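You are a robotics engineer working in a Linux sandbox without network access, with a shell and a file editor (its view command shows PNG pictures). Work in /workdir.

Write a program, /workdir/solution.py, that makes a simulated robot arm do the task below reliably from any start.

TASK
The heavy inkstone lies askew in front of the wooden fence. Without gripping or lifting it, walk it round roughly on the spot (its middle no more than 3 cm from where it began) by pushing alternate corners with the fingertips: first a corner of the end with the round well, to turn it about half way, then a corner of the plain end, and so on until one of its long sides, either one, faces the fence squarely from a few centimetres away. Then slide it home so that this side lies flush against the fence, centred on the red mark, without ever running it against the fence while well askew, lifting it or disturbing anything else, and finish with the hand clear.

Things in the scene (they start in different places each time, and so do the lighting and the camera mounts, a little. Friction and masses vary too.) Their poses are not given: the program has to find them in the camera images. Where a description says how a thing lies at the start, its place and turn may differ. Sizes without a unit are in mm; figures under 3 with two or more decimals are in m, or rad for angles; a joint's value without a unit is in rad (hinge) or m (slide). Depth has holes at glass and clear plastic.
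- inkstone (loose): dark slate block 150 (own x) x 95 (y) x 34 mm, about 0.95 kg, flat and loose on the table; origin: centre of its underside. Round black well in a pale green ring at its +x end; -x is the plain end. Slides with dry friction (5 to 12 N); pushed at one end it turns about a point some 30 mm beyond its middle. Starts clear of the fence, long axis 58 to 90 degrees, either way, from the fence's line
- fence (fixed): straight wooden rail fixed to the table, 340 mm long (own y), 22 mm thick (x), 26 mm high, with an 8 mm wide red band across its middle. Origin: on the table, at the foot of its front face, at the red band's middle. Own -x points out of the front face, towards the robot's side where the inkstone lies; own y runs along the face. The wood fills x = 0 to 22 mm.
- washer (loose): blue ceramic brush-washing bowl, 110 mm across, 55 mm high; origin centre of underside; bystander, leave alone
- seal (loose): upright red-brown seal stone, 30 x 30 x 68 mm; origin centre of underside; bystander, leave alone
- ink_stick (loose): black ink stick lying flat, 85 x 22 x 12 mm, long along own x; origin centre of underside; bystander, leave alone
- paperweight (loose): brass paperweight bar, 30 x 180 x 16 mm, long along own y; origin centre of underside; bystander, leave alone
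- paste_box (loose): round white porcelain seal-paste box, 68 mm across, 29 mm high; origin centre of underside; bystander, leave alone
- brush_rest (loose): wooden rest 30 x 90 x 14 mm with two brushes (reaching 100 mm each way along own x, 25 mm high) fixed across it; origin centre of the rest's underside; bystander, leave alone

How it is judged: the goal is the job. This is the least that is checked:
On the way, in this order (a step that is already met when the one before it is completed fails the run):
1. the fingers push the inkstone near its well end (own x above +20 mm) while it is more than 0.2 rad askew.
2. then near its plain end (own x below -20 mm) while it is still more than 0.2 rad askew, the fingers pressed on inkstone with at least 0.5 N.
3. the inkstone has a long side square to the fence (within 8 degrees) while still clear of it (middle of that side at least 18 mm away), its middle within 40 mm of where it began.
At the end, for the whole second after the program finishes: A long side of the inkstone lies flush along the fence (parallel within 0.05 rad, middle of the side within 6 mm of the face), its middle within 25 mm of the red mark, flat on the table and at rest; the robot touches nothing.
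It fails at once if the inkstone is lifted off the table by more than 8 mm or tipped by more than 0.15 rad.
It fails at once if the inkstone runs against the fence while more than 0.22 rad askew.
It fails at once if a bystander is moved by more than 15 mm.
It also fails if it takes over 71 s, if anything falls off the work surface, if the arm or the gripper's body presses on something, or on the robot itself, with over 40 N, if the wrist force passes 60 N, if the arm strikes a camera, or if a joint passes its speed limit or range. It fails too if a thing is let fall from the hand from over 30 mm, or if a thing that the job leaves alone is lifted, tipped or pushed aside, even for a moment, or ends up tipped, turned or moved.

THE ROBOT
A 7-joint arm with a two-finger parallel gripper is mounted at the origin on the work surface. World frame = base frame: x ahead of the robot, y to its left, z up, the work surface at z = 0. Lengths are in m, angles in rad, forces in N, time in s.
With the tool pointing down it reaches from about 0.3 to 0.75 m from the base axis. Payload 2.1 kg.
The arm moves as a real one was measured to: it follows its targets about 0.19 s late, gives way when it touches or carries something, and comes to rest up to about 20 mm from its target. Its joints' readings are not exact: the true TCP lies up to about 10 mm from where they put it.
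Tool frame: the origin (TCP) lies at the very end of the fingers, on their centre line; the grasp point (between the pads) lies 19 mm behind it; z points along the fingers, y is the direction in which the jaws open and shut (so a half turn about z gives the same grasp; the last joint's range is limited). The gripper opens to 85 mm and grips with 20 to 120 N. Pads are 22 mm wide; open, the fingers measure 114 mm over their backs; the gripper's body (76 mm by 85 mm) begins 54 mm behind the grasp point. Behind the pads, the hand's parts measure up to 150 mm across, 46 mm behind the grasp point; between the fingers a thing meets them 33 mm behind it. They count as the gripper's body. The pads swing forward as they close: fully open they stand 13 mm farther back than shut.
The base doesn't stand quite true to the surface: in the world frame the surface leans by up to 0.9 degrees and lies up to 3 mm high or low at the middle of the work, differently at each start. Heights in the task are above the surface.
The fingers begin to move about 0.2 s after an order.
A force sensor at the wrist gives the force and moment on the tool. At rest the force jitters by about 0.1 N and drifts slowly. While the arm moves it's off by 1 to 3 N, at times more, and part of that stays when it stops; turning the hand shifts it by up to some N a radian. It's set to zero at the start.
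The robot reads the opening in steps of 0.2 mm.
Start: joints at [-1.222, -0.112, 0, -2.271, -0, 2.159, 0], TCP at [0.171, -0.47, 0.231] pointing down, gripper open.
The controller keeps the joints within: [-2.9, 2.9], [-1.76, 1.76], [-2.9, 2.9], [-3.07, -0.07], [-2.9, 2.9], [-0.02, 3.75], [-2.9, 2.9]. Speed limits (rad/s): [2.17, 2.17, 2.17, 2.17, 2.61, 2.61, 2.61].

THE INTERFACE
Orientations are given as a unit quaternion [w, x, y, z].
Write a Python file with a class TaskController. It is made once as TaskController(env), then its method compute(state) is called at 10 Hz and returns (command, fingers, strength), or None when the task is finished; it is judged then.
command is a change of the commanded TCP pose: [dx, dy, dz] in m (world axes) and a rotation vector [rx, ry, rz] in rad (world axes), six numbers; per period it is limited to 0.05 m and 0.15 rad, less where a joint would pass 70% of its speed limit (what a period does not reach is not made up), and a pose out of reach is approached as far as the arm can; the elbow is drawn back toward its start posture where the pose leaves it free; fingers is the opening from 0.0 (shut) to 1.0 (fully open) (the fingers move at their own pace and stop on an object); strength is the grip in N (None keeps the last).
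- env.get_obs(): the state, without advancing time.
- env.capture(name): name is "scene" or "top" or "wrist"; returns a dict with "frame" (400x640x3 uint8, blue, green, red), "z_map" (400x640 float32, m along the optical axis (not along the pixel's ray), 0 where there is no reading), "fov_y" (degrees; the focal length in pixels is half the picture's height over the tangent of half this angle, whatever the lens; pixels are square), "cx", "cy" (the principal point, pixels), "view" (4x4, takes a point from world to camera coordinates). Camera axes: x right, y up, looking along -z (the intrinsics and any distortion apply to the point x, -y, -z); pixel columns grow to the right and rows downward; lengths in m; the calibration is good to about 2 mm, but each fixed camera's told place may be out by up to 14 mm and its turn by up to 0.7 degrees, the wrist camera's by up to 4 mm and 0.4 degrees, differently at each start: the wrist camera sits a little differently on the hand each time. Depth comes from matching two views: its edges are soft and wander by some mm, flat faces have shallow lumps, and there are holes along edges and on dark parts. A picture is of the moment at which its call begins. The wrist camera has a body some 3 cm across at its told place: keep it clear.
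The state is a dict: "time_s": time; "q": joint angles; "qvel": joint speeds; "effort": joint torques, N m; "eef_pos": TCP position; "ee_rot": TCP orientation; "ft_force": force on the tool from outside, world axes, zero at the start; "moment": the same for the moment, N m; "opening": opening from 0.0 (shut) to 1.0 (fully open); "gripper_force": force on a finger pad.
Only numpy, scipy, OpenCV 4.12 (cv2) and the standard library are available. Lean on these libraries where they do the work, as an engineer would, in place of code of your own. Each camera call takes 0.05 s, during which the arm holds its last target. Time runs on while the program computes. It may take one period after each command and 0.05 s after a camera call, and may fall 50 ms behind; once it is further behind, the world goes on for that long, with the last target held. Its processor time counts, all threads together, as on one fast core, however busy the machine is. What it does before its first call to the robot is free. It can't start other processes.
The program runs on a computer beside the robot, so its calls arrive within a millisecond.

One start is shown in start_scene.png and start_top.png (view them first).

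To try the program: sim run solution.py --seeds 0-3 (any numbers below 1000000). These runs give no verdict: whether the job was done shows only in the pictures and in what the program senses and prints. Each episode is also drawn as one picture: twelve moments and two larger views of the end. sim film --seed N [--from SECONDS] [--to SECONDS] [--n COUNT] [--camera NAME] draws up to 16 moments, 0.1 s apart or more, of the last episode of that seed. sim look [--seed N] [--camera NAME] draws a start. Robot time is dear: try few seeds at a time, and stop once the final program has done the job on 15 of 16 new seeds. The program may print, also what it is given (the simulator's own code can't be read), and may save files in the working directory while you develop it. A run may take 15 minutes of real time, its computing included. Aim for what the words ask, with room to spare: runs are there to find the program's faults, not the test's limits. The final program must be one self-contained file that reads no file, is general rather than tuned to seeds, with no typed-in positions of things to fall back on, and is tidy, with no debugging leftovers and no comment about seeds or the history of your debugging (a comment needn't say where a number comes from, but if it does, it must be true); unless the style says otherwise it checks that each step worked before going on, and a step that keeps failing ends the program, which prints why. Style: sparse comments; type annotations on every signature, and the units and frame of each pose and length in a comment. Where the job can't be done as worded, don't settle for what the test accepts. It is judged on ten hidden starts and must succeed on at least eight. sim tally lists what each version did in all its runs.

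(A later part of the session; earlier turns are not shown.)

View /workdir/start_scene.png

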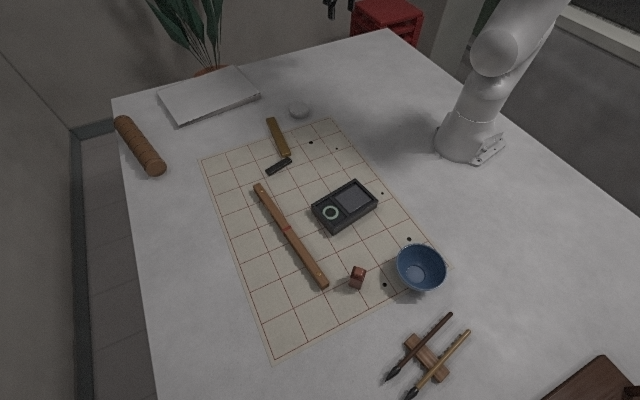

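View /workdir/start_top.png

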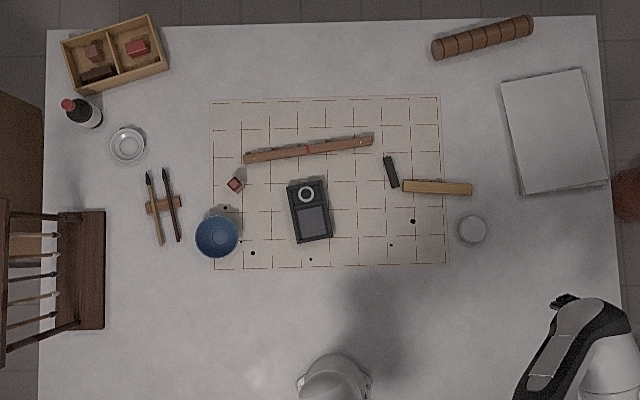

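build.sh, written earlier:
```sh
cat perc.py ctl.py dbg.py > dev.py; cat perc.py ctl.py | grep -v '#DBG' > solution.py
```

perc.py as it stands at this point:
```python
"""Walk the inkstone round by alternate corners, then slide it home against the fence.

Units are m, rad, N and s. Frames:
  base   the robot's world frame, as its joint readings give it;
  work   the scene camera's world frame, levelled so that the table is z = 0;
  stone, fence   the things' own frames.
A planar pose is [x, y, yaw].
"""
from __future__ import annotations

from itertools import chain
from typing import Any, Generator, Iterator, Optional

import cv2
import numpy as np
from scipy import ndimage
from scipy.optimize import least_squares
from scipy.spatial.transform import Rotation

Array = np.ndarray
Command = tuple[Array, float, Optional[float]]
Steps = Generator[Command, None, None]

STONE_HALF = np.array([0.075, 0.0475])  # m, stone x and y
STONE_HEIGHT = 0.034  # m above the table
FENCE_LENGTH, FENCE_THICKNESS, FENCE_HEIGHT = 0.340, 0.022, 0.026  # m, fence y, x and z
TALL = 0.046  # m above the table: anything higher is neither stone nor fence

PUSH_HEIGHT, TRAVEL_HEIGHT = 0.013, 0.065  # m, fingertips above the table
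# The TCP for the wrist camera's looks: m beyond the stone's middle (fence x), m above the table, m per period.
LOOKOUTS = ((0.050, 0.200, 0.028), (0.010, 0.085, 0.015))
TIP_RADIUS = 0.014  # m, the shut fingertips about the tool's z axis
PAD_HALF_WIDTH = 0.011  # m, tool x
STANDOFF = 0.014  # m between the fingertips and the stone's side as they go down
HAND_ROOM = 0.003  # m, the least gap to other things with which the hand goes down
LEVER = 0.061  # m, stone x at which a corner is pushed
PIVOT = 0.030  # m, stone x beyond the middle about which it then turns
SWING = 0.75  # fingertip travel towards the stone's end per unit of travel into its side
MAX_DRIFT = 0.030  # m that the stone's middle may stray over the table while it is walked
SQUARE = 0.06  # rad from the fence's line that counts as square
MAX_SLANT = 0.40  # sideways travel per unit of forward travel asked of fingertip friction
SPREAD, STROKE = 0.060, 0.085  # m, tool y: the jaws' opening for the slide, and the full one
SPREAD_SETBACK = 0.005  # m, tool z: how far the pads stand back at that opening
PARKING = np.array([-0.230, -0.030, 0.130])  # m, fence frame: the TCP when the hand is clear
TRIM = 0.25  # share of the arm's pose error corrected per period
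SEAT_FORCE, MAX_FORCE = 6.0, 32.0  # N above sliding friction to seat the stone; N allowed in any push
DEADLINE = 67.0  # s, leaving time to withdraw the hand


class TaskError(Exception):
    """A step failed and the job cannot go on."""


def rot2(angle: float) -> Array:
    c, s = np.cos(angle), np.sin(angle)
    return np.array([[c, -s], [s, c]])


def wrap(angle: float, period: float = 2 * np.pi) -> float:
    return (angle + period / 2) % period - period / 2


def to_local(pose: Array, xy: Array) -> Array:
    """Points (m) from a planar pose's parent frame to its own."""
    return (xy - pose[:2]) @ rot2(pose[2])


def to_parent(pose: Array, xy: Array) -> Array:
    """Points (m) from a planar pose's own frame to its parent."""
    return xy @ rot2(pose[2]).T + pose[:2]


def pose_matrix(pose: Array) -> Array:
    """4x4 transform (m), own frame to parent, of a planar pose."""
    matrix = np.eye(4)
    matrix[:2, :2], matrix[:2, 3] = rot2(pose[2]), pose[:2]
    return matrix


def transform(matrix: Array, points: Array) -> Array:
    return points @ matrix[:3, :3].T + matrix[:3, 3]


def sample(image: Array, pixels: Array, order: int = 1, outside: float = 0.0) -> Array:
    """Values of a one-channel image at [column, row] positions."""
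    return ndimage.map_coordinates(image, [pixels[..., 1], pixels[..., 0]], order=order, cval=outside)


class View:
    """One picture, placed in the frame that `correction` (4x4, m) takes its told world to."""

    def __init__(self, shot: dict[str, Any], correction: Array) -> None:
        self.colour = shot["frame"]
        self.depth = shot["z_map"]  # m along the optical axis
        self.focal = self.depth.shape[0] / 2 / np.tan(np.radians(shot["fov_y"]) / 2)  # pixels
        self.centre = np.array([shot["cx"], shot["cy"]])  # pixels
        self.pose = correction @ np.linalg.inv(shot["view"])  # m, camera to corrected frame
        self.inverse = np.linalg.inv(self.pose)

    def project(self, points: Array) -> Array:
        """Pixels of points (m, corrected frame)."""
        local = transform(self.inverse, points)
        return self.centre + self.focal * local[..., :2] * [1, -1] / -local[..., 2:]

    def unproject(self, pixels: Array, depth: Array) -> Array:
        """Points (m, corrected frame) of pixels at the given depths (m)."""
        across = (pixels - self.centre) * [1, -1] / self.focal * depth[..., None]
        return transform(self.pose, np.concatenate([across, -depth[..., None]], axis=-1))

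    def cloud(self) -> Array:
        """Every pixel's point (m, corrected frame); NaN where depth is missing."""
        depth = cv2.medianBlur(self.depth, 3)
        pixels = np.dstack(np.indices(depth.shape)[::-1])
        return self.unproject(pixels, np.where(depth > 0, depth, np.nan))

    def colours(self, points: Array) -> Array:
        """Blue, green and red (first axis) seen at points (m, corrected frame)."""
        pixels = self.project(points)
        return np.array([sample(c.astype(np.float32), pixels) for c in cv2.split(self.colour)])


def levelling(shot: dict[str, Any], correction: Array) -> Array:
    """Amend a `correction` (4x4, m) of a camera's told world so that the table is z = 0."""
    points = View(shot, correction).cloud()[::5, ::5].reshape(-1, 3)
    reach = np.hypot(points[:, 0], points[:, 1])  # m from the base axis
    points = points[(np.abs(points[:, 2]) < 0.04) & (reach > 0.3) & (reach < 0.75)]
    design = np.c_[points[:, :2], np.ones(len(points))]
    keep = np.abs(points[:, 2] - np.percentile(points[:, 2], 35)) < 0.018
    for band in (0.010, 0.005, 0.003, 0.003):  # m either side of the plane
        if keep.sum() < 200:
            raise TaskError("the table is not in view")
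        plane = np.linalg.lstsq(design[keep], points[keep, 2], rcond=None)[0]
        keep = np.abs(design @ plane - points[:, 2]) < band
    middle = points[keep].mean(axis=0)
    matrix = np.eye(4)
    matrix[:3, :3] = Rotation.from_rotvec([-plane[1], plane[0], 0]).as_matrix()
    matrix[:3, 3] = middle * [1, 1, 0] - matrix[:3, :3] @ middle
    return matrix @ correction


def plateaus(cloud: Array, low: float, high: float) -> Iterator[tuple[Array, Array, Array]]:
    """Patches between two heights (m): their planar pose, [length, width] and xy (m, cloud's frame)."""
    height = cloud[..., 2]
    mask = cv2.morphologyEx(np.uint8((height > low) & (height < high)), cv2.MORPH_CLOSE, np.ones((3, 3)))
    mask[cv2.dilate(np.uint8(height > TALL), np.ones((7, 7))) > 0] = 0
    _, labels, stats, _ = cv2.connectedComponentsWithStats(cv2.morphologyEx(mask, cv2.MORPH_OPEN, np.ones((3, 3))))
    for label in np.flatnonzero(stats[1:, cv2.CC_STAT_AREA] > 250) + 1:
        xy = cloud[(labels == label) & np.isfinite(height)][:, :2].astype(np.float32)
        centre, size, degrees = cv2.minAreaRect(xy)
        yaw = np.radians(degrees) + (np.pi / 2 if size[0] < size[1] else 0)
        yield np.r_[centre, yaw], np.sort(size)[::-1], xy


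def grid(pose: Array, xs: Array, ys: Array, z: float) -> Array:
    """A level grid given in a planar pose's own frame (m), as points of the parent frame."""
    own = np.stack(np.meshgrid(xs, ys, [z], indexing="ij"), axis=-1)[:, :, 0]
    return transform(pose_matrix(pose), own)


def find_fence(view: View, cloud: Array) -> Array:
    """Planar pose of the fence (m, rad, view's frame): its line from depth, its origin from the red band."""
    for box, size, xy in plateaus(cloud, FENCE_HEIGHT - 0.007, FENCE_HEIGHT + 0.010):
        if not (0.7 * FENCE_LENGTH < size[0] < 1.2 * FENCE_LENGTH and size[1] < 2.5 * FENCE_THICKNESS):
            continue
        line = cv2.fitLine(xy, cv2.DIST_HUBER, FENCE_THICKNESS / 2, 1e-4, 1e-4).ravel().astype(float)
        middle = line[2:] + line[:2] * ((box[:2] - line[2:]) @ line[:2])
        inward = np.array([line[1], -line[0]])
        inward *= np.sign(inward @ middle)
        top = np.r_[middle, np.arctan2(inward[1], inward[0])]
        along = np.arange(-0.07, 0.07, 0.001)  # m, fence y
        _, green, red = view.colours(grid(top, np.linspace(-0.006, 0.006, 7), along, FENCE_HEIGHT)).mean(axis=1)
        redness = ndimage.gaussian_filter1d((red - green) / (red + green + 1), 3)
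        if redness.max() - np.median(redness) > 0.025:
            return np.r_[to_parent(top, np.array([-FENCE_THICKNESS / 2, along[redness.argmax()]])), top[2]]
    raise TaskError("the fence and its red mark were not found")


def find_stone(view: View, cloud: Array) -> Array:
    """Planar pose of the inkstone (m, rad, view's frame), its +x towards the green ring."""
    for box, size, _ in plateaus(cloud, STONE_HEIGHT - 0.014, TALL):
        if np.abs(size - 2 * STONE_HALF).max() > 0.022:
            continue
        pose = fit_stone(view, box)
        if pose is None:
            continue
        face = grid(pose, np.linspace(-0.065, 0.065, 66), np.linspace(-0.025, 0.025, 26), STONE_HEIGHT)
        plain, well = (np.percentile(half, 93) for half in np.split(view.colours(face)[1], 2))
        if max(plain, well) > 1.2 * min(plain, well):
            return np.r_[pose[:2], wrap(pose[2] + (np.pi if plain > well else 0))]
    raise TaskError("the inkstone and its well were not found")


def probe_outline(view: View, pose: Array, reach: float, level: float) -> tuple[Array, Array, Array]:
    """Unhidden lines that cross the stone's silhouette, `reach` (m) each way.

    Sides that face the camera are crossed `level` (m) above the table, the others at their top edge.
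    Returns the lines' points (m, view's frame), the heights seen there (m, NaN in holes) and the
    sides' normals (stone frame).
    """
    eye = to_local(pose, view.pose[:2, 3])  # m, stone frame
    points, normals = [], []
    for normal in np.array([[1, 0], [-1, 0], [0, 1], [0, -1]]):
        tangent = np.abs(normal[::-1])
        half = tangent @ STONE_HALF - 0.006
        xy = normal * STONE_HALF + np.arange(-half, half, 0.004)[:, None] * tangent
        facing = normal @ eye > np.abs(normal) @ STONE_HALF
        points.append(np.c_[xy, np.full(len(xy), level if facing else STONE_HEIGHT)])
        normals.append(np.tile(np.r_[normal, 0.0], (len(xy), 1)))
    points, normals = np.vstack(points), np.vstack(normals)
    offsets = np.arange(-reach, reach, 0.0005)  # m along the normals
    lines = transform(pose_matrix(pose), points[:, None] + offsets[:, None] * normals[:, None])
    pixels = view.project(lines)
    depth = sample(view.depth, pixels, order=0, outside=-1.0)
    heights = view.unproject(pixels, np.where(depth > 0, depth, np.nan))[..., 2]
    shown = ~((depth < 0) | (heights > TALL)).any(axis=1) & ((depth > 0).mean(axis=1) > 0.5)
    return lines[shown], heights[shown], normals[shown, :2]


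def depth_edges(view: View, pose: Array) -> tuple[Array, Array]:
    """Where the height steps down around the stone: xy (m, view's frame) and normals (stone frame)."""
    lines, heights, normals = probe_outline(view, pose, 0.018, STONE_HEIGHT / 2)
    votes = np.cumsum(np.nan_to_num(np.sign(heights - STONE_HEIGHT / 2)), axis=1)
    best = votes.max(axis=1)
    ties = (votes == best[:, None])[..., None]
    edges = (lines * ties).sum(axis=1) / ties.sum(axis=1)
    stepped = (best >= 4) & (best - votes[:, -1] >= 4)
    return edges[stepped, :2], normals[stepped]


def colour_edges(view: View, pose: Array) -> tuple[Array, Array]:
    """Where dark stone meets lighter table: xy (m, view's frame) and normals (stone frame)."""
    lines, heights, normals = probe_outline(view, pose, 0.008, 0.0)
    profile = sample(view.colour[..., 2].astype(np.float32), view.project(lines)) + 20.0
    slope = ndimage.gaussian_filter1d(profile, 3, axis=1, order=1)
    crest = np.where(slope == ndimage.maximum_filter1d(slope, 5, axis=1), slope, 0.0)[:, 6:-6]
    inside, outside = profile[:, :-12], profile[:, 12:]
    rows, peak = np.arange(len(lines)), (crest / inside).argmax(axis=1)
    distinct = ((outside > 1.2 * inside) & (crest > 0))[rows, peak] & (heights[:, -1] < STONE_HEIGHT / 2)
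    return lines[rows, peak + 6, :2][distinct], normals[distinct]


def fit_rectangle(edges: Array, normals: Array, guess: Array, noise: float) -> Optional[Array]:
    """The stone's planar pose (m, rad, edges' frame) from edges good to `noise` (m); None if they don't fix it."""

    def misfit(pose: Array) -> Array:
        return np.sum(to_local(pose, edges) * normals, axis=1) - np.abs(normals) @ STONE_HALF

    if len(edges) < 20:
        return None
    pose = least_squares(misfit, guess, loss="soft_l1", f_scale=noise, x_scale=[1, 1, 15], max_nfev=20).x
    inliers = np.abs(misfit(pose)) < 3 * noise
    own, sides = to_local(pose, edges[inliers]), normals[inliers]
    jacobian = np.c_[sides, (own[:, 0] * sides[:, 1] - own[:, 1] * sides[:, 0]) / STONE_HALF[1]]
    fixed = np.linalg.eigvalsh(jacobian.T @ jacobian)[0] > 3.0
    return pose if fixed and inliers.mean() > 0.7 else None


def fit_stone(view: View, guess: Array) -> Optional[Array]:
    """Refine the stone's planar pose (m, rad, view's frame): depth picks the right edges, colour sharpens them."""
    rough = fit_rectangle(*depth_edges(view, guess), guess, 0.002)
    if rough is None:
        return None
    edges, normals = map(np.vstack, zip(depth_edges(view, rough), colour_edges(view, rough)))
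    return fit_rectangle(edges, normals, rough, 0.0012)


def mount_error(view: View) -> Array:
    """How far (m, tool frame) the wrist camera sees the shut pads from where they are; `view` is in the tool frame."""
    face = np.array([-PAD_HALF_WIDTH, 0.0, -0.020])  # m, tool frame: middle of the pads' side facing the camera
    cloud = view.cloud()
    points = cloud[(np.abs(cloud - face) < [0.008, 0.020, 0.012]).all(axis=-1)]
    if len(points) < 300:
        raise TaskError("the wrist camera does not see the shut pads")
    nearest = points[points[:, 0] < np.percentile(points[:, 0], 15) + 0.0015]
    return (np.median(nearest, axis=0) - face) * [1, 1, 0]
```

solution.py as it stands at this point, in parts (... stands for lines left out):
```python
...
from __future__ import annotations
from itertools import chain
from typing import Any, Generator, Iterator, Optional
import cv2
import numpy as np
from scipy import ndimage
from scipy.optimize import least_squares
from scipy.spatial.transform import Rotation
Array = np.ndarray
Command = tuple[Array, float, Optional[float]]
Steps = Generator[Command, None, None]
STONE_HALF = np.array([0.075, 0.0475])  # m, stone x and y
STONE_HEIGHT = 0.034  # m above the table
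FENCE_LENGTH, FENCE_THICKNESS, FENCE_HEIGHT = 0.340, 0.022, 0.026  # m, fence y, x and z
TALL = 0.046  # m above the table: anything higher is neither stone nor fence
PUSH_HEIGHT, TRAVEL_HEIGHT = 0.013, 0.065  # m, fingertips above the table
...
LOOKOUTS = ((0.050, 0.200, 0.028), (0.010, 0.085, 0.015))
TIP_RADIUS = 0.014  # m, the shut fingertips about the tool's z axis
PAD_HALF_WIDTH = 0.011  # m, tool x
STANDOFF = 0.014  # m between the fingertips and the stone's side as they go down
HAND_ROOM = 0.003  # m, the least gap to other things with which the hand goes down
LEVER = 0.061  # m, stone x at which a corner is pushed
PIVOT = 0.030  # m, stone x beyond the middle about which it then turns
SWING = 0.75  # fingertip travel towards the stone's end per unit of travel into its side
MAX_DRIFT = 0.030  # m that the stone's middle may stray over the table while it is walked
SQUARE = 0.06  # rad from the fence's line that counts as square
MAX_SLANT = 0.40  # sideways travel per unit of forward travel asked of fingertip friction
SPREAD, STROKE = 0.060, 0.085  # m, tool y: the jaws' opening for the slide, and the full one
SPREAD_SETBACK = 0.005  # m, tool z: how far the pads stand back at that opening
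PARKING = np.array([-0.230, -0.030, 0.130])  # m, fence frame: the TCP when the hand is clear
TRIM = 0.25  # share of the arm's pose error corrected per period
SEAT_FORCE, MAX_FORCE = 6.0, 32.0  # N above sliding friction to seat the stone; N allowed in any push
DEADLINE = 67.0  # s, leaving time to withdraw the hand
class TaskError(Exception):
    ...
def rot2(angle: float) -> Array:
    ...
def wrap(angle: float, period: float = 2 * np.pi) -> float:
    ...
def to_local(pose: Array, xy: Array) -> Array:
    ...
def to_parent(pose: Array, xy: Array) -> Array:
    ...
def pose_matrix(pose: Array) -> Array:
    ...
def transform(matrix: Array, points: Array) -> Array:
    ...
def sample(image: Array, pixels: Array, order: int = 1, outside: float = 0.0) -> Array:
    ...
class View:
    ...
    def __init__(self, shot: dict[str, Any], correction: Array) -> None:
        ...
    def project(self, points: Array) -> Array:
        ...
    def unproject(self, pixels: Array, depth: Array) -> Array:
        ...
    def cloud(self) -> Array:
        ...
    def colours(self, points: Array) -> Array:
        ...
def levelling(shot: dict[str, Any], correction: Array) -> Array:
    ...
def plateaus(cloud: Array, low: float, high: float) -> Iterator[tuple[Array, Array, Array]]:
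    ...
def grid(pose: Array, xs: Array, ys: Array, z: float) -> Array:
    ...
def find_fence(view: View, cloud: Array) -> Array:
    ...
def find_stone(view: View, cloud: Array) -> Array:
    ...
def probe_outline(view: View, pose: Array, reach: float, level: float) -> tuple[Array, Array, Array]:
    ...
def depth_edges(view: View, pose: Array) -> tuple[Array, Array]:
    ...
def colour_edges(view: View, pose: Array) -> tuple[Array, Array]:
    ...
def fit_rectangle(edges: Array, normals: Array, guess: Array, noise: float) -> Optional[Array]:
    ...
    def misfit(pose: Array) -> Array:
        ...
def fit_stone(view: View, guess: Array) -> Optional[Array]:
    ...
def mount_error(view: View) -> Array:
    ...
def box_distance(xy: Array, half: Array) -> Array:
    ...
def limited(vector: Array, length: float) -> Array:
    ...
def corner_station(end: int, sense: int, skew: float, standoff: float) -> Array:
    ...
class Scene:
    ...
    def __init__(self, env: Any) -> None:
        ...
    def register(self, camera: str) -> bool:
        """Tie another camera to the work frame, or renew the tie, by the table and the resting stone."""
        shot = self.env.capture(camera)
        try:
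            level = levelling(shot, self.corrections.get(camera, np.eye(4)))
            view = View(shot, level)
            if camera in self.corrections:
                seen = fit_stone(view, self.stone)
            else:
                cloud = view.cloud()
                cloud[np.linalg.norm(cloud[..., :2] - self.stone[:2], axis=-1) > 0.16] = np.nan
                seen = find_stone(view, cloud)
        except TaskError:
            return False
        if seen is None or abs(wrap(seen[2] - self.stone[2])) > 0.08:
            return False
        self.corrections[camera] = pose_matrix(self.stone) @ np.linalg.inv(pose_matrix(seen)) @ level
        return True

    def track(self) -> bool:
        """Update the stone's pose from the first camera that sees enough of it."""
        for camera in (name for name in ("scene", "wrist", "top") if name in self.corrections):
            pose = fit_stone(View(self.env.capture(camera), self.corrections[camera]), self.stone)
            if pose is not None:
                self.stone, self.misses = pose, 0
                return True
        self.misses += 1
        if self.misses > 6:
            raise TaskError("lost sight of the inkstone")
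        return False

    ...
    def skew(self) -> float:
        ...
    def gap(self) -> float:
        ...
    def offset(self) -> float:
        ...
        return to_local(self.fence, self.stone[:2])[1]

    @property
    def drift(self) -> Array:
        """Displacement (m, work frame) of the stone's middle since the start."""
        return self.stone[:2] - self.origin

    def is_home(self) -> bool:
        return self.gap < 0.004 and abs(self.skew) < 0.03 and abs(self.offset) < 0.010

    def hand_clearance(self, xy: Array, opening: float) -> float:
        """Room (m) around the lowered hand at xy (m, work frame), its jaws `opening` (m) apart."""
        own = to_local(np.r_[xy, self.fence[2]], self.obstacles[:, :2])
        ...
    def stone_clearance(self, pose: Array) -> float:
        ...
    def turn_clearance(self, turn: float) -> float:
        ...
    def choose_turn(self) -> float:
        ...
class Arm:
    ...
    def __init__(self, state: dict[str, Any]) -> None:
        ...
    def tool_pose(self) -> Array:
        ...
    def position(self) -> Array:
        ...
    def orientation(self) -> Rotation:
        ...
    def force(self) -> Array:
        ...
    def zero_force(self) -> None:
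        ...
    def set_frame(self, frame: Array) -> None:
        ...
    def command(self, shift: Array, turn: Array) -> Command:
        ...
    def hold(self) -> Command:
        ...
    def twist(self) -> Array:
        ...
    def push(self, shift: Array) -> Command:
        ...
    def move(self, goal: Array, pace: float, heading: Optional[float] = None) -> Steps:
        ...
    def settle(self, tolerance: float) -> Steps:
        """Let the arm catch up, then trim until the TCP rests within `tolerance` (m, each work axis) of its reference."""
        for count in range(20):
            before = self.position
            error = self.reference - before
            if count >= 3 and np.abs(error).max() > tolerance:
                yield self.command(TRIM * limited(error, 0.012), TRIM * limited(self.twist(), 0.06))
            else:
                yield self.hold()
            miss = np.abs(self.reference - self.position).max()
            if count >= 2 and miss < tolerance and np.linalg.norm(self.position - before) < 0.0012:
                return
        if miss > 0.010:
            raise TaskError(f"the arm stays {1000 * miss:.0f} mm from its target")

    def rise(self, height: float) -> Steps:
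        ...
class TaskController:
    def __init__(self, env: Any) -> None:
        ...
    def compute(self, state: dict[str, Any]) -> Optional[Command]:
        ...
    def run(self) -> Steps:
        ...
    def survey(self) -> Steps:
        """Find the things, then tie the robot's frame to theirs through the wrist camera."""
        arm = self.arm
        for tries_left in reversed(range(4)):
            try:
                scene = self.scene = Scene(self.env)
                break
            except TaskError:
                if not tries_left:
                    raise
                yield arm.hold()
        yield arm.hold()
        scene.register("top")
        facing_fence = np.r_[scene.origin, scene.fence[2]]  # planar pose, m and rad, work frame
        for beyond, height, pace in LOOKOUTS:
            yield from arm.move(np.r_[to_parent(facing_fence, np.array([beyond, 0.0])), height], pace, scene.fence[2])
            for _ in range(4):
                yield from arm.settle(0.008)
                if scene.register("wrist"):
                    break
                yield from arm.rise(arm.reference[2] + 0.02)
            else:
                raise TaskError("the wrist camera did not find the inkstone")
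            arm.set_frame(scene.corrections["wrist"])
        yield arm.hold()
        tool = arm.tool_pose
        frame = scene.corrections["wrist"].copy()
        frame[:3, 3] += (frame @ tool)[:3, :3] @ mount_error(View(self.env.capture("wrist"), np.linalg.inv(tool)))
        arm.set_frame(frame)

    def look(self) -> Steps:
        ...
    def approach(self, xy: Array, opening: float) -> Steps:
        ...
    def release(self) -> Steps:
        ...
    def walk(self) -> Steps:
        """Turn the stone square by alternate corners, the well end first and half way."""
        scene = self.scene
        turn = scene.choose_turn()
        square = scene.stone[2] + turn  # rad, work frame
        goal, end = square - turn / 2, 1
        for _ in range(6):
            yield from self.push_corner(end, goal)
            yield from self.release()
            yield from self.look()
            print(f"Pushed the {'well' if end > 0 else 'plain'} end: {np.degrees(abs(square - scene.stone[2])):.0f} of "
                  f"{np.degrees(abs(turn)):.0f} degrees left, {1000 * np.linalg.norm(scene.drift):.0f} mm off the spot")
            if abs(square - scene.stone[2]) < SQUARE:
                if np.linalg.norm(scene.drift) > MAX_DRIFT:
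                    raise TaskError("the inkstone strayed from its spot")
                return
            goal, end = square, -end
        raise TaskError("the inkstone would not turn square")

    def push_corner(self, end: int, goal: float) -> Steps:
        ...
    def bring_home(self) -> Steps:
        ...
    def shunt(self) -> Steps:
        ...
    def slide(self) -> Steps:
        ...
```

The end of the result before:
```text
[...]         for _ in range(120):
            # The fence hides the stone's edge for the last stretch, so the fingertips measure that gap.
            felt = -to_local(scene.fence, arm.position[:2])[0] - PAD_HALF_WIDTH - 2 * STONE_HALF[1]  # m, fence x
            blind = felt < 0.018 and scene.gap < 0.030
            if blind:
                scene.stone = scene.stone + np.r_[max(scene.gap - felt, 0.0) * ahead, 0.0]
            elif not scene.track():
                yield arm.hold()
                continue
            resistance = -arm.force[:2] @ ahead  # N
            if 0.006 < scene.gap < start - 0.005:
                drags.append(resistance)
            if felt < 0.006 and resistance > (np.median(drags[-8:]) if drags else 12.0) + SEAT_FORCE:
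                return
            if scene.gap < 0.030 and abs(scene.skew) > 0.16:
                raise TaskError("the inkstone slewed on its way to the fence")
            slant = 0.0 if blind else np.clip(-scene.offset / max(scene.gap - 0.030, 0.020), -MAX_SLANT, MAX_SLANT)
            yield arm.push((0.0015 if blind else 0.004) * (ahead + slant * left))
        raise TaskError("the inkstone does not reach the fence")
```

```bash
cd /workdir; sed -i 's/(m, each work axis) of its reference/(m, per work axis) of its target/; s/if miss > 0.010:/if miss > max(tolerance, 0.010):/; s/    def is_home(self) -> bool:/    def is_home(self) -> bool:\n        """Flush (m, fence x), parallel (rad) and centred (m, fence y)."""/' ctl.py; sh build.sh; sed -i 's/[ ]*$//' solution.py; grep -n -i 'dbg\|seed' solution.py; sim run solution.py --seeds 100-107
```

```text
seed 100: ran (29.36 s, 0.06 s of it while the program computed)
  peaks (forces smoothed over 0.04 s; joint_speed as a share of its limit): {'wrist_N': 10.91, 'joint_speed': 0.41}
  printed:
    Pushed the well end: 18 of 35 degrees left, 11 mm off the spot
    Pushed the plain end: 1 of 35 degrees left, 4 mm off the spot
    Home: gap -1.0 mm, -1.4 mm off the mark, skew 0.009 rad
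seed 101: ran (38.65 s, 0.05 s of it while the program computed)
  peaks (forces smoothed over 0.04 s; joint_speed as a share of its limit): {'wrist_N': 11.74, 'joint_speed': 0.42}
  printed:
    Pushed the well end: 36 of 70 degrees left, 19 mm off the spot
    Pushed the plain end: 0 of 70 degrees left, 11 mm off the spot
    Home: gap -0.9 mm, 1.3 mm off the mark, skew 0.009 rad
seed 102: ran (1.8 s)
  peaks (forces smoothed over 0.04 s; joint_speed as a share of its limit): {'wrist_N': 0.08, 'joint_speed': 0.0}
  printed:
    Stopped: the fence and its red mark were not found
seed 103: ran (36.9 s)
  peaks (forces smoothed over 0.04 s; joint_speed as a share of its limit): {'wrist_N': 11.15, 'joint_speed': 0.36}
  printed:
    Pushed the well end: 25 of 51 degrees left, 16 mm off the spot
    Pushed the plain end: 0 of 51 degrees left, 2 mm off the spot
    Home: gap -0.3 mm, -0.1 mm off the mark, skew -0.004 rad
seed 104: ran (1.8 s)
  peaks (forces smoothed over 0.04 s; joint_speed as a share of its limit): {'wrist_N': 0.09, 'joint_speed': 0.0}
  printed:
    Stopped: the inkstone and its well were not found
seed 105: ran (32.35 s, 0.05 s of it while the program computed)
  peaks (forces smoothed over 0.04 s; joint_speed as a share of its limit): {'wrist_N': 10.82, 'joint_speed': 0.43}
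  printed:
    Pushed the well end: 30 of 59 degrees left, 16 mm off the spot
    Pushed the plain end: 0 of 59 degrees left, 11 mm off the spot
    Home: gap -0.8 mm, 2.4 mm off the mark, skew -0.004 rad
seed 106: ran (40.45 s)
  peaks (forces smoothed over 0.04 s; joint_speed as a share of its limit): {'wrist_N': 10.17, 'joint_speed': 0.45}
  printed:
    Pushed the well end: 41 of 81 degrees left, 24 mm off the spot
    Pushed the plain end: 0 of 81 degrees left, 17 mm off the spot
    Home: gap -0.1 mm, -0.8 mm off the mark, skew -0.000 rad
seed 107: ran (35.62 s, 0.07 s of it while the program computed)
  peaks (forces smoothed over 0.04 s; joint_speed as a share of its limit): {'wrist_N': 10.1, 'joint_speed': 0.36}
  printed:
    Pushed the well end: 15 of 30 degrees left, 11 mm off the spot
    Pushed the plain end: 0 of 30 degrees left, 2 mm off the spot
    Home: gap -0.7 mm, -0.7 mm off the mark, skew 0.004 rad
seed 100 drawn, picture: /workdir/pics/film_30_100.png
seed 101 drawn, picture: /workdir/pics/film_30_101.png
seed 102 drawn, picture: /workdir/pics/film_30_102.png
seed 103 drawn, picture: /workdir/pics/film_30_103.png
seed 104 drawn, picture: /workdir/pics/film_30_104.png
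seed 105 drawn, picture: /workdir/pics/film_30_105.png
seed 106 drawn, picture: /workdir/pics/film_30_106.png
seed 107 drawn, picture: /workdir/pics/film_30_107.png
8 run
```

```bash
cd /workdir; rm d/r*.pkl; mkdir -p s; cat > grab.py <<'E'
import pickle
class TaskController:
    def __init__(s,env):
        c={n:env.capture(n) for n in('scene','top')}; i=int(c['scene']['frame'].sum())%100000
        pickle.dump(c,open(f's/{i}.pkl','wb')); print('ID',i)
    def compute(s,st): return None
E
sim run grab.py --seeds 100-139 | awk '/^seed.*ran/{s=$2} /ID/{sub(":","",s); system("mv s/"$2".pkl s/s"s".pkl")}'
cat > det.py <<'E'
import pickle,glob
from solution import *
np.set_printoptions(precision=3,suppress=True,linewidth=200)
bad=[]
for f in sorted(glob.glob('s/s*.pkl')):
    c=pickle.load(open(f,'rb'));o=[]
    for n in c:
        v=View(c[n],levelling(c[n],np.eye(4)));cl=v.cloud()
        try:
            F=find_fence(v,cl);p=find_stone(v,cl);o.append(np.r_[1000*to_local(F,p[:2]),np.degrees(wrap(p[2]-F[2]))].round(1))
        except TaskError as e:
            o.append(n+' '+str(e)[:12]); o.append([(b,s) for b,s,_ in plateaus(cl,.019,.04) if abs(b[1])<.25])
            h=cv2.applyColorMap(np.uint8(np.clip(np.nan_to_num(cl[...,2])/.06*255,0,255)),cv2.COLORMAP_TURBO)
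            bad.append(cv2.resize(np.hstack([v.colour[60:380,140:460],h[60:380,140:460]]),None,fx=1.5,fy=1.5))
    print(f,*o)
if bad:
    if len(bad)%2:bad.append(bad[0]*0)
    cv2.imwrite('a.png',np.vstack([np.hstack(bad[i:i+2]) for i in range(0,min(8,len(bad)),2)]))
E
python3 det.py
```

View /workdir/a.png

```text
s/s100.pkl [-130.7    7.8   54.6] [-129.3    6.6   55. ]
s/s101.pkl [-151.4   33.4   20.1] [-150.5   33.3   20.1]
s/s102.pkl scene the fence an [(array([-0.605,  0.046,  1.58 ]), array([0.468, 0.012])), (array([0.562, 0.067, 0.488]), array([0.158, 0.102])), (array([0.714, 0.058, 1.482]), array([0.343, 0.023]))] [-137.6   -3.1   32.7]
s/s103.pkl [-135.2  -30.9   38.6] [-133.   -31.3   38.7]
s/s104.pkl scene the inkstone [(array([-0.598,  0.027,  1.566]), array([0.408, 0.01 ])), (array([0.67 , 0.009, 1.4  ]), array([0.337, 0.023])), (array([0.513, 0.052, 0.216]), array([0.158, 0.106]))] [-148.9   20.1   23.7]
s/s105.pkl [-148.2  -22.    31.1] [-147.9  -21.6   30.8]
s/s106.pkl [-131.   -27.6    9.4] [-129.7  -29.9   10.2]
s/s107.pkl [-145.3  -33.6   59.9] [-143.8  -34.1   58.5]
s/s108.pkl [-152.5  -32.7   53.5] [-151.2  -33.4   53.3]
s/s109.pkl [-141.5  -24.4   29.1] [-140.2  -24.3   28.4]
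s/s110.pkl [-153.1   28.    41.2] [-151.7   30.3   40.6]
s/s111.pkl [-138.   -31.5   57.9] [-136.3  -32.7   58.2]
s/s112.pkl [-158.     0.8   13.5] [ 208.2  444.1 -151.9]
s/s113.pkl [-146.4   39.2    8.4] [-145.1   39.     8.9]
s/s114.pkl [-142.6   12.    29.3] [-140.3   12.5   29.9]
s/s115.pkl [-160.5  -30.1   23.2] [-159.1  -30.2   23.4]
s/s116.pkl [-145.5    7.7   32. ] [-142.7    8.6   31. ]
s/s117.pkl [-145.2  -15.5   22.1] [ 201.8  546.8 -161.8]
s/s118.pkl [-144.   -37.1   55.5] [-142.9  -37.2   55.6]
s/s119.pkl [-135.5  -37.5   -2.4] [-135.7  -38.2   -1.6]
s/s120.pkl [-143.     4.3   21. ] [-141.1    4.8   21.3]
s/s121.pkl [-141.8   24.5   21.2] [-141.5   24.    21.3]
s/s122.pkl [-134.9    0.9    2.2] [-134.7    2.2    1.6]
s/s123.pkl [-154.3   24.2   14.7] [-154.9   23.4   15.1]
s/s124.pkl [-141.3   34.1   34.4] [-139.2   34.2   33.7]
s/s125.pkl [-156.5   22.2   52.2] [-155.4   23.1   52.2]
s/s126.pkl [-157.4  -30.5   56.4] [-154.2  -34.6   56.9]
s/s127.pkl [-151.2    7.5   48.5] [-149.8    6.8   48.2]
s/s128.pkl [-157.4    7.8   50.2] [-155.3    7.6   49.9]
s/s129.pkl [-137.    24.2   19.2] [-136.    22.9   19.7]
s/s130.pkl [-136.8   -2.4   28.9] [-135.5   -2.5   29.6]
s/s131.pkl [-156.2   40.1   33.6] [-156.8   38.1   33.4]
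s/s132.pkl [-135.2   10.    56.3] [-133.9    9.6   55.7]
s/s133.pkl [-141.6  -20.4   52.3] [-141.   -21.2   52.1]
s/s134.pkl [-151.2   22.1   38.6] [ 196.1  570.1 -169.7]
s/s135.pkl [-154.3  -22.9   28.6] [-152.   -24.7   29. ]
s/s136.pkl [-135.9    1.3   10.3] [-133.9    1.5   10.4]
s/s137.pkl [-146.1   -2.7   19.2] [-143.2    0.8   18.8]
s/s138.pkl [-135.     8.     7.5] [-133.     8.2    8. ]
s/s139.pkl [-130.4  -32.    11.8] [-130.7  -31.6   10.6]
```

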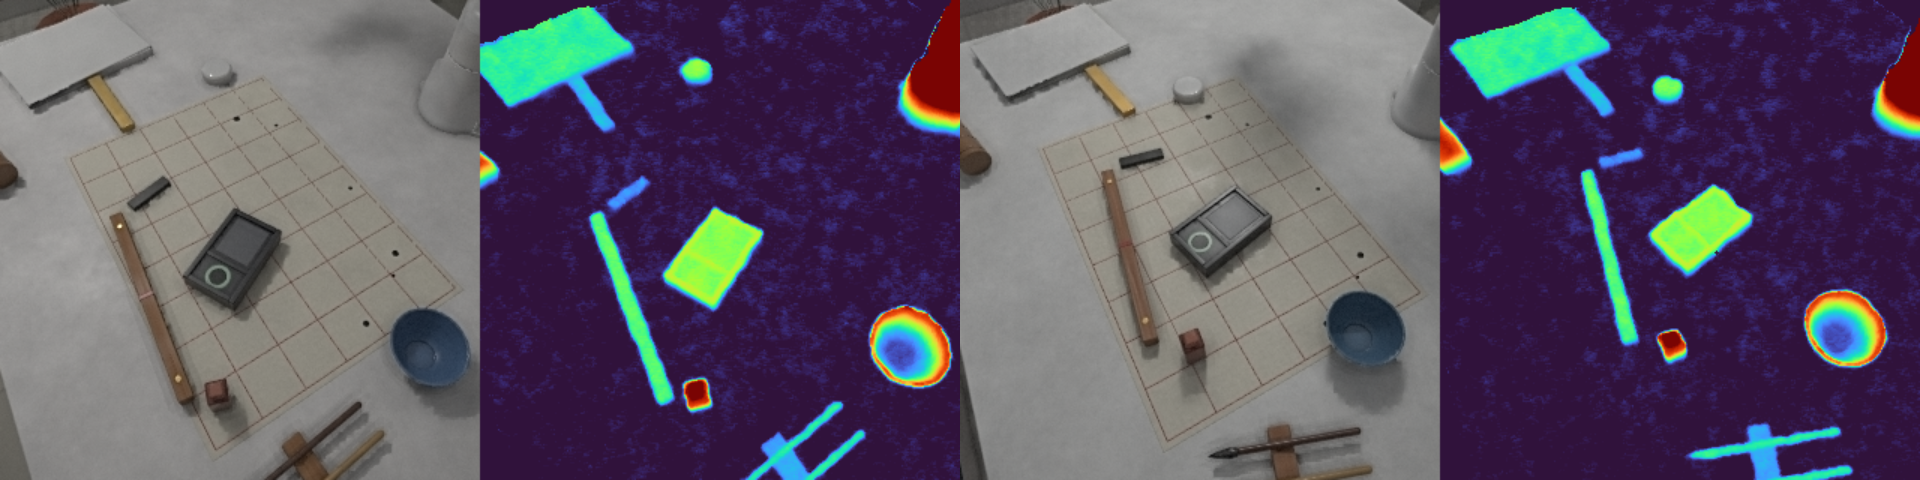

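```bash
cd /workdir; python3 - <<'E'
s=open('perc.py').read()
a=s.index("        _, green, red = view.colours");b=s.index("def probe_outline")
s=s[:a]+'''        blue, green, red = view.colours(grid(top, np.linspace(-0.006, 0.006, 7), along, FENCE_HEIGHT)).mean(axis=1)
        redness = ndimage.gaussian_filter1d(red - 2 * green + blue, 3)
        banded = redness.max() - np.median(redness) > 8.0
        whole = abs(size[0] - FENCE_LENGTH) < 0.012
        print('red %.1f %.0f %.0f'%(redness.max() - np.median(redness),1000*along[redness.argmax()],1000*size[0]),end=' ') #DBG
        # Glare can bleach the band; it lies at the rail's middle, which serves if the whole rail shows.
        if banded or whole:
            mark = along[redness.argmax()] if banded else 0.0
            return np.r_[to_parent(top, np.array([-FENCE_THICKNESS / 2, mark])), top[2]]
    raise TaskError("the fence and its red mark were not found")


def find_stone(view: View, cloud: Array) -> Array:
    """Planar pose of the inkstone (m, rad, view's frame), up to a half turn."""
    for box, size, _ in plateaus(cloud, STONE_HEIGHT - 0.014, TALL):
        pose = fit_stone(view, box) if np.abs(size - 2 * STONE_HALF).max() < 0.022 else None
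        if pose is not None:
            return pose
    raise TaskError("the inkstone was not found")


def ring_contrast(view: View, pose: Array) -> float:
    """Grey levels by which a ring stands out where the stone's planar pose (m, rad, view's frame) puts the well."""
    angles = np.linspace(0, 2 * np.pi, 24, endpoint=False)
    radii = RING_RADIUS * np.array([0.4, 1.0, 1.5])[:, None, None]
    circles = WELL + radii * np.c_[np.cos(angles), np.sin(angles), np.zeros(24)]  # m, stone frame
    inside, ring, outside = view.colours(transform(pose_matrix(pose), circles))[1]
    return float(np.median(ring - np.maximum(inside, outside)))


'''+s[b:]
s=s.replace("FENCE_LENGTH, FENCE_T","WELL, RING_RADIUS = np.array([0.046, 0.0, 0.032]), 0.0175  # m, stone frame: centre and radius of the pale ring\nFENCE_LENGTH, FENCE_T",1)
s=s.replace("        yield np.r_[centre, yaw], np.sort(size)[::-1], xy","        if centre[0] > 0 and np.hypot(*centre) < 0.85:\n            yield np.r_[centre, yaw], np.sort(size)[::-1], xy").replace("Patches between two heights (m): their planar pose,","Patches in reach between two heights (m): planar pose,")
open('perc.py','w').write(s)
s=open('ctl.py').read()
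s=s.replace('''        if seen is None or abs(wrap(seen[2] - self.stone[2])) > 0.08:
            return False
''','''        if seen is None or abs(wrap(seen[2] - self.stone[2], np.pi)) > 0.08:
            return False
        seen[2] = self.stone[2] + wrap(seen[2] - self.stone[2], np.pi)
''')
s=s.replace('''    def track(self)''','''    def find_well(self) -> None:
        """Point the stone's +x at its well, by the vote of all the cameras."""
        reverse = self.stone + [0, 0, np.pi]  # planar pose, m and rad, work frame
        views = [View(self.env.capture(camera), correction) for camera, correction in self.corrections.items()]
        vote = sum(ring_contrast(view, self.stone) - ring_contrast(view, reverse) for view in views)
        if abs(vote) < 10.0:
            raise TaskError("the inkstone's well was not found")
        if vote < 0:
            self.stone = reverse

    def track(self)''')
s=s.replace("        arm.set_frame(frame)\n","        arm.set_frame(frame)\n        yield arm.hold()\n") if False else s
s=s.replace('''        scene.register("top")
''','''        scene.register("top")
        yield arm.hold()
        scene.find_well()
''').replace("by the vote of all the cameras","by the vote of the registered cameras")
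s=s.replace('''        goal, end = square - turn / 2, 1
''','''        first = np.clip(abs(turn) - PLAIN_SHARE, abs(turn) / 4, abs(turn) / 2)  # rad
        goal, end = scene.stone[2] + np.copysign(first, turn), 1
''')
open('ctl.py','w').write(s)
s=open('perc.py').read()
s=s.replace("SQUARE =","PLAIN_SHARE = 0.30  # rad of a short turn that are kept for the plain end\nSQUARE =")
open('perc.py','w').write(s)
s=open('det.py').read()
s=s.replace("from solution","from perc").replace("np.degrees(wrap(p[2]-F[2]))]","np.degrees(wrap(p[2]-F[2],np.pi)),*[ring_contrast(v,np.r_[p[:2],F[2]+wrap(p[2]-F[2],np.pi)+k]) for k in(0,np.pi)]]").replace(".round(1))",".round(0).astype(int))")
open('det.py','w').write(s)
E
python3 det.py
```

```text
red 21.8 -1 339 red 18.4 -2 338 s/s100.pkl [-131    8   55   72   -1] [-129    7   55   84   -1]
red 17.4 0 341 red 23.7 0 334 s/s101.pkl [-151   34   20   39   -2] [-150   34   20  102   -2]
red 12.1 1 343 red 15.2 3 333 s/s102.pkl [-139   -2   33   62   -1] [-138   -2   33   81   -2]
red 22.3 0 341 red 22.8 1 337 s/s103.pkl [-135  -31   39   62   -1] [-133  -31   39   97   -3]
red 17.8 -1 337 red 18.6 2 335 s/s104.pkl [-149   21   23   48   -2] [-149   21   24   96   -1]
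red 21.2 1 339 red 14.7 1 337 s/s105.pkl [-148  -23   31   62   -1] [-148  -24   31   73   -3]
red 23.1 0 342 red 22.2 1 337 s/s106.pkl [-131  -29    9   71   -2] [-130  -31   10   99   -1]
red 14.8 1 344 red 14.9 2 334 s/s107.pkl [-145  -34   60   42   -1] [-144  -33   58   59   -4]
red 21.3 2 342 red 18.7 2 337 s/s108.pkl [-153  -33   54   53    0] [-151  -33   53   85   -2]
red 21.3 0 338 red 20.4 1 335 s/s109.pkl [-141  -24   29   58   -2] [-140  -24   28   99    1]
red 12.0 1 344 red 18.2 1 338 s/s110.pkl [-153   31   41   58    0] [-152   31   41   84   -1]
red 19.6 1 342 red 19.5 -1 332 s/s111.pkl [-138  -30   58   34   -1] [-136  -32   58   82   -1]
red 16.9 -1 338 red 20.5 -1 337 s/s112.pkl [-158    1   13   68   -1] [-157    1   13   95   -4]
red 15.5 0 344 red 14.0 -1 338 s/s113.pkl [-146   40    8   54   -1] [-145   39    9   73   -1]
red 24.2 1 342 red 18.2 0 337 s/s114.pkl [-143   12   29   66   -1] [-140   10   30   88   -3]
red 20.6 0 339 red 16.9 1 335 s/s115.pkl [-160  -30   23   51    0] [-159  -30   23   83   -3]
red 23.8 1 339 red 19.2 0 330 s/s116.pkl [-146    7   32   60    0] [-143    9   31   89   -1]
red 17.7 0 340 red 21.3 1 334 s/s117.pkl [-145  -16   22   54    0] [-144  -15   22   94   -2]
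red 17.4 -2 336 red 20.9 0 334 s/s118.pkl [-144  -37   56   47   -1] [-143  -37   56   94   -2]
red 21.4 1 342 red 19.7 1 334 s/s119.pkl [-135  -37   -2   60   -2] [-136  -38   -2   90   -4]
red 18.4 1 343 red 20.4 -1 337 s/s120.pkl [-143    5   21   51   -2] [-141    5   21   90   -1]
red 25.7 1 343 red 15.7 -2 334 s/s121.pkl [-142   25   21   69   -1] [-141   24   21   78   -2]
red 21.5 1 340 red 14.2 1 334 s/s122.pkl [-135    0    2   72   -1] [-135    1    2   72   -2]
red 19.3 0 339 red 21.8 2 333 s/s123.pkl [-154   24   15   64   -2] [-155   23   15   98   -2]
red 14.4 1 343 red 18.1 0 337 s/s124.pkl [-141   36   34   32   -2] [-139   35   34   89   -1]
red 19.1 2 342 red 15.7 1 335 s/s125.pkl [-156   22   52   53    0] [-155   22   52   79   -3]
red 21.2 1 340 red 18.6 0 335 s/s126.pkl [-157  -32   56   53   -1] [-154  -34   57   81   -2]
red 20.9 -1 338 red 16.5 -1 337 s/s127.pkl [-151    9   49   64   -1] [-150    7   48   73   -1]
red 18.4 1 343 red 17.5 -1 330 s/s128.pkl [-157    8   50   49   -1] [-155    8   50   77   -3]
red 17.5 1 343 red 18.3 0 339 s/s129.pkl [-137   25   19   53   -2] [-136   23   20   92   -2]
red 17.1 0 339 red 19.4 1 333 s/s130.pkl [-137   -3   29   45   -1] [-135   -4   30   98   -3]
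red 18.6 1 340 red 18.6 -1 336 s/s131.pkl [-156   40   34   63   -2] [-157   38   33   89    0]
red 22.2 -1 341 red 18.5 -1 333 s/s132.pkl [-135    9   56   70   -1] [-134   10   56   89   -2]
red 21.7 1 342 red 16.2 1 334 s/s133.pkl [-142  -21   52   62   -1] [-141  -21   52   79   -2]
red 14.2 0 341 red 11.3 1 336 s/s134.pkl [-151   25   39   64   -1] [-150   24   39   87   -3]
red 18.5 2 343 red 15.4 0 336 s/s135.pkl [-154  -24   29   54   -1] [-152  -26   29   76   -4]
red 21.4 1 343 red 22.3 -1 334 s/s136.pkl [-136    1   10   67   -2] [-134    1   10   84    0]
red 20.6 0 341 red 15.2 1 333 s/s137.pkl [-146   -3   19   59   -1] [-143   -1   19   92   -2]
red 25.2 -1 340 red 13.5 2 332 s/s138.pkl [-135    8    7   70   -2] [-133    7    8   69   -3]
red 20.0 3 346 red 18.1 0 333 s/s139.pkl [-130  -32   12   58   -2] [-131  -33   11   80   -4]
```

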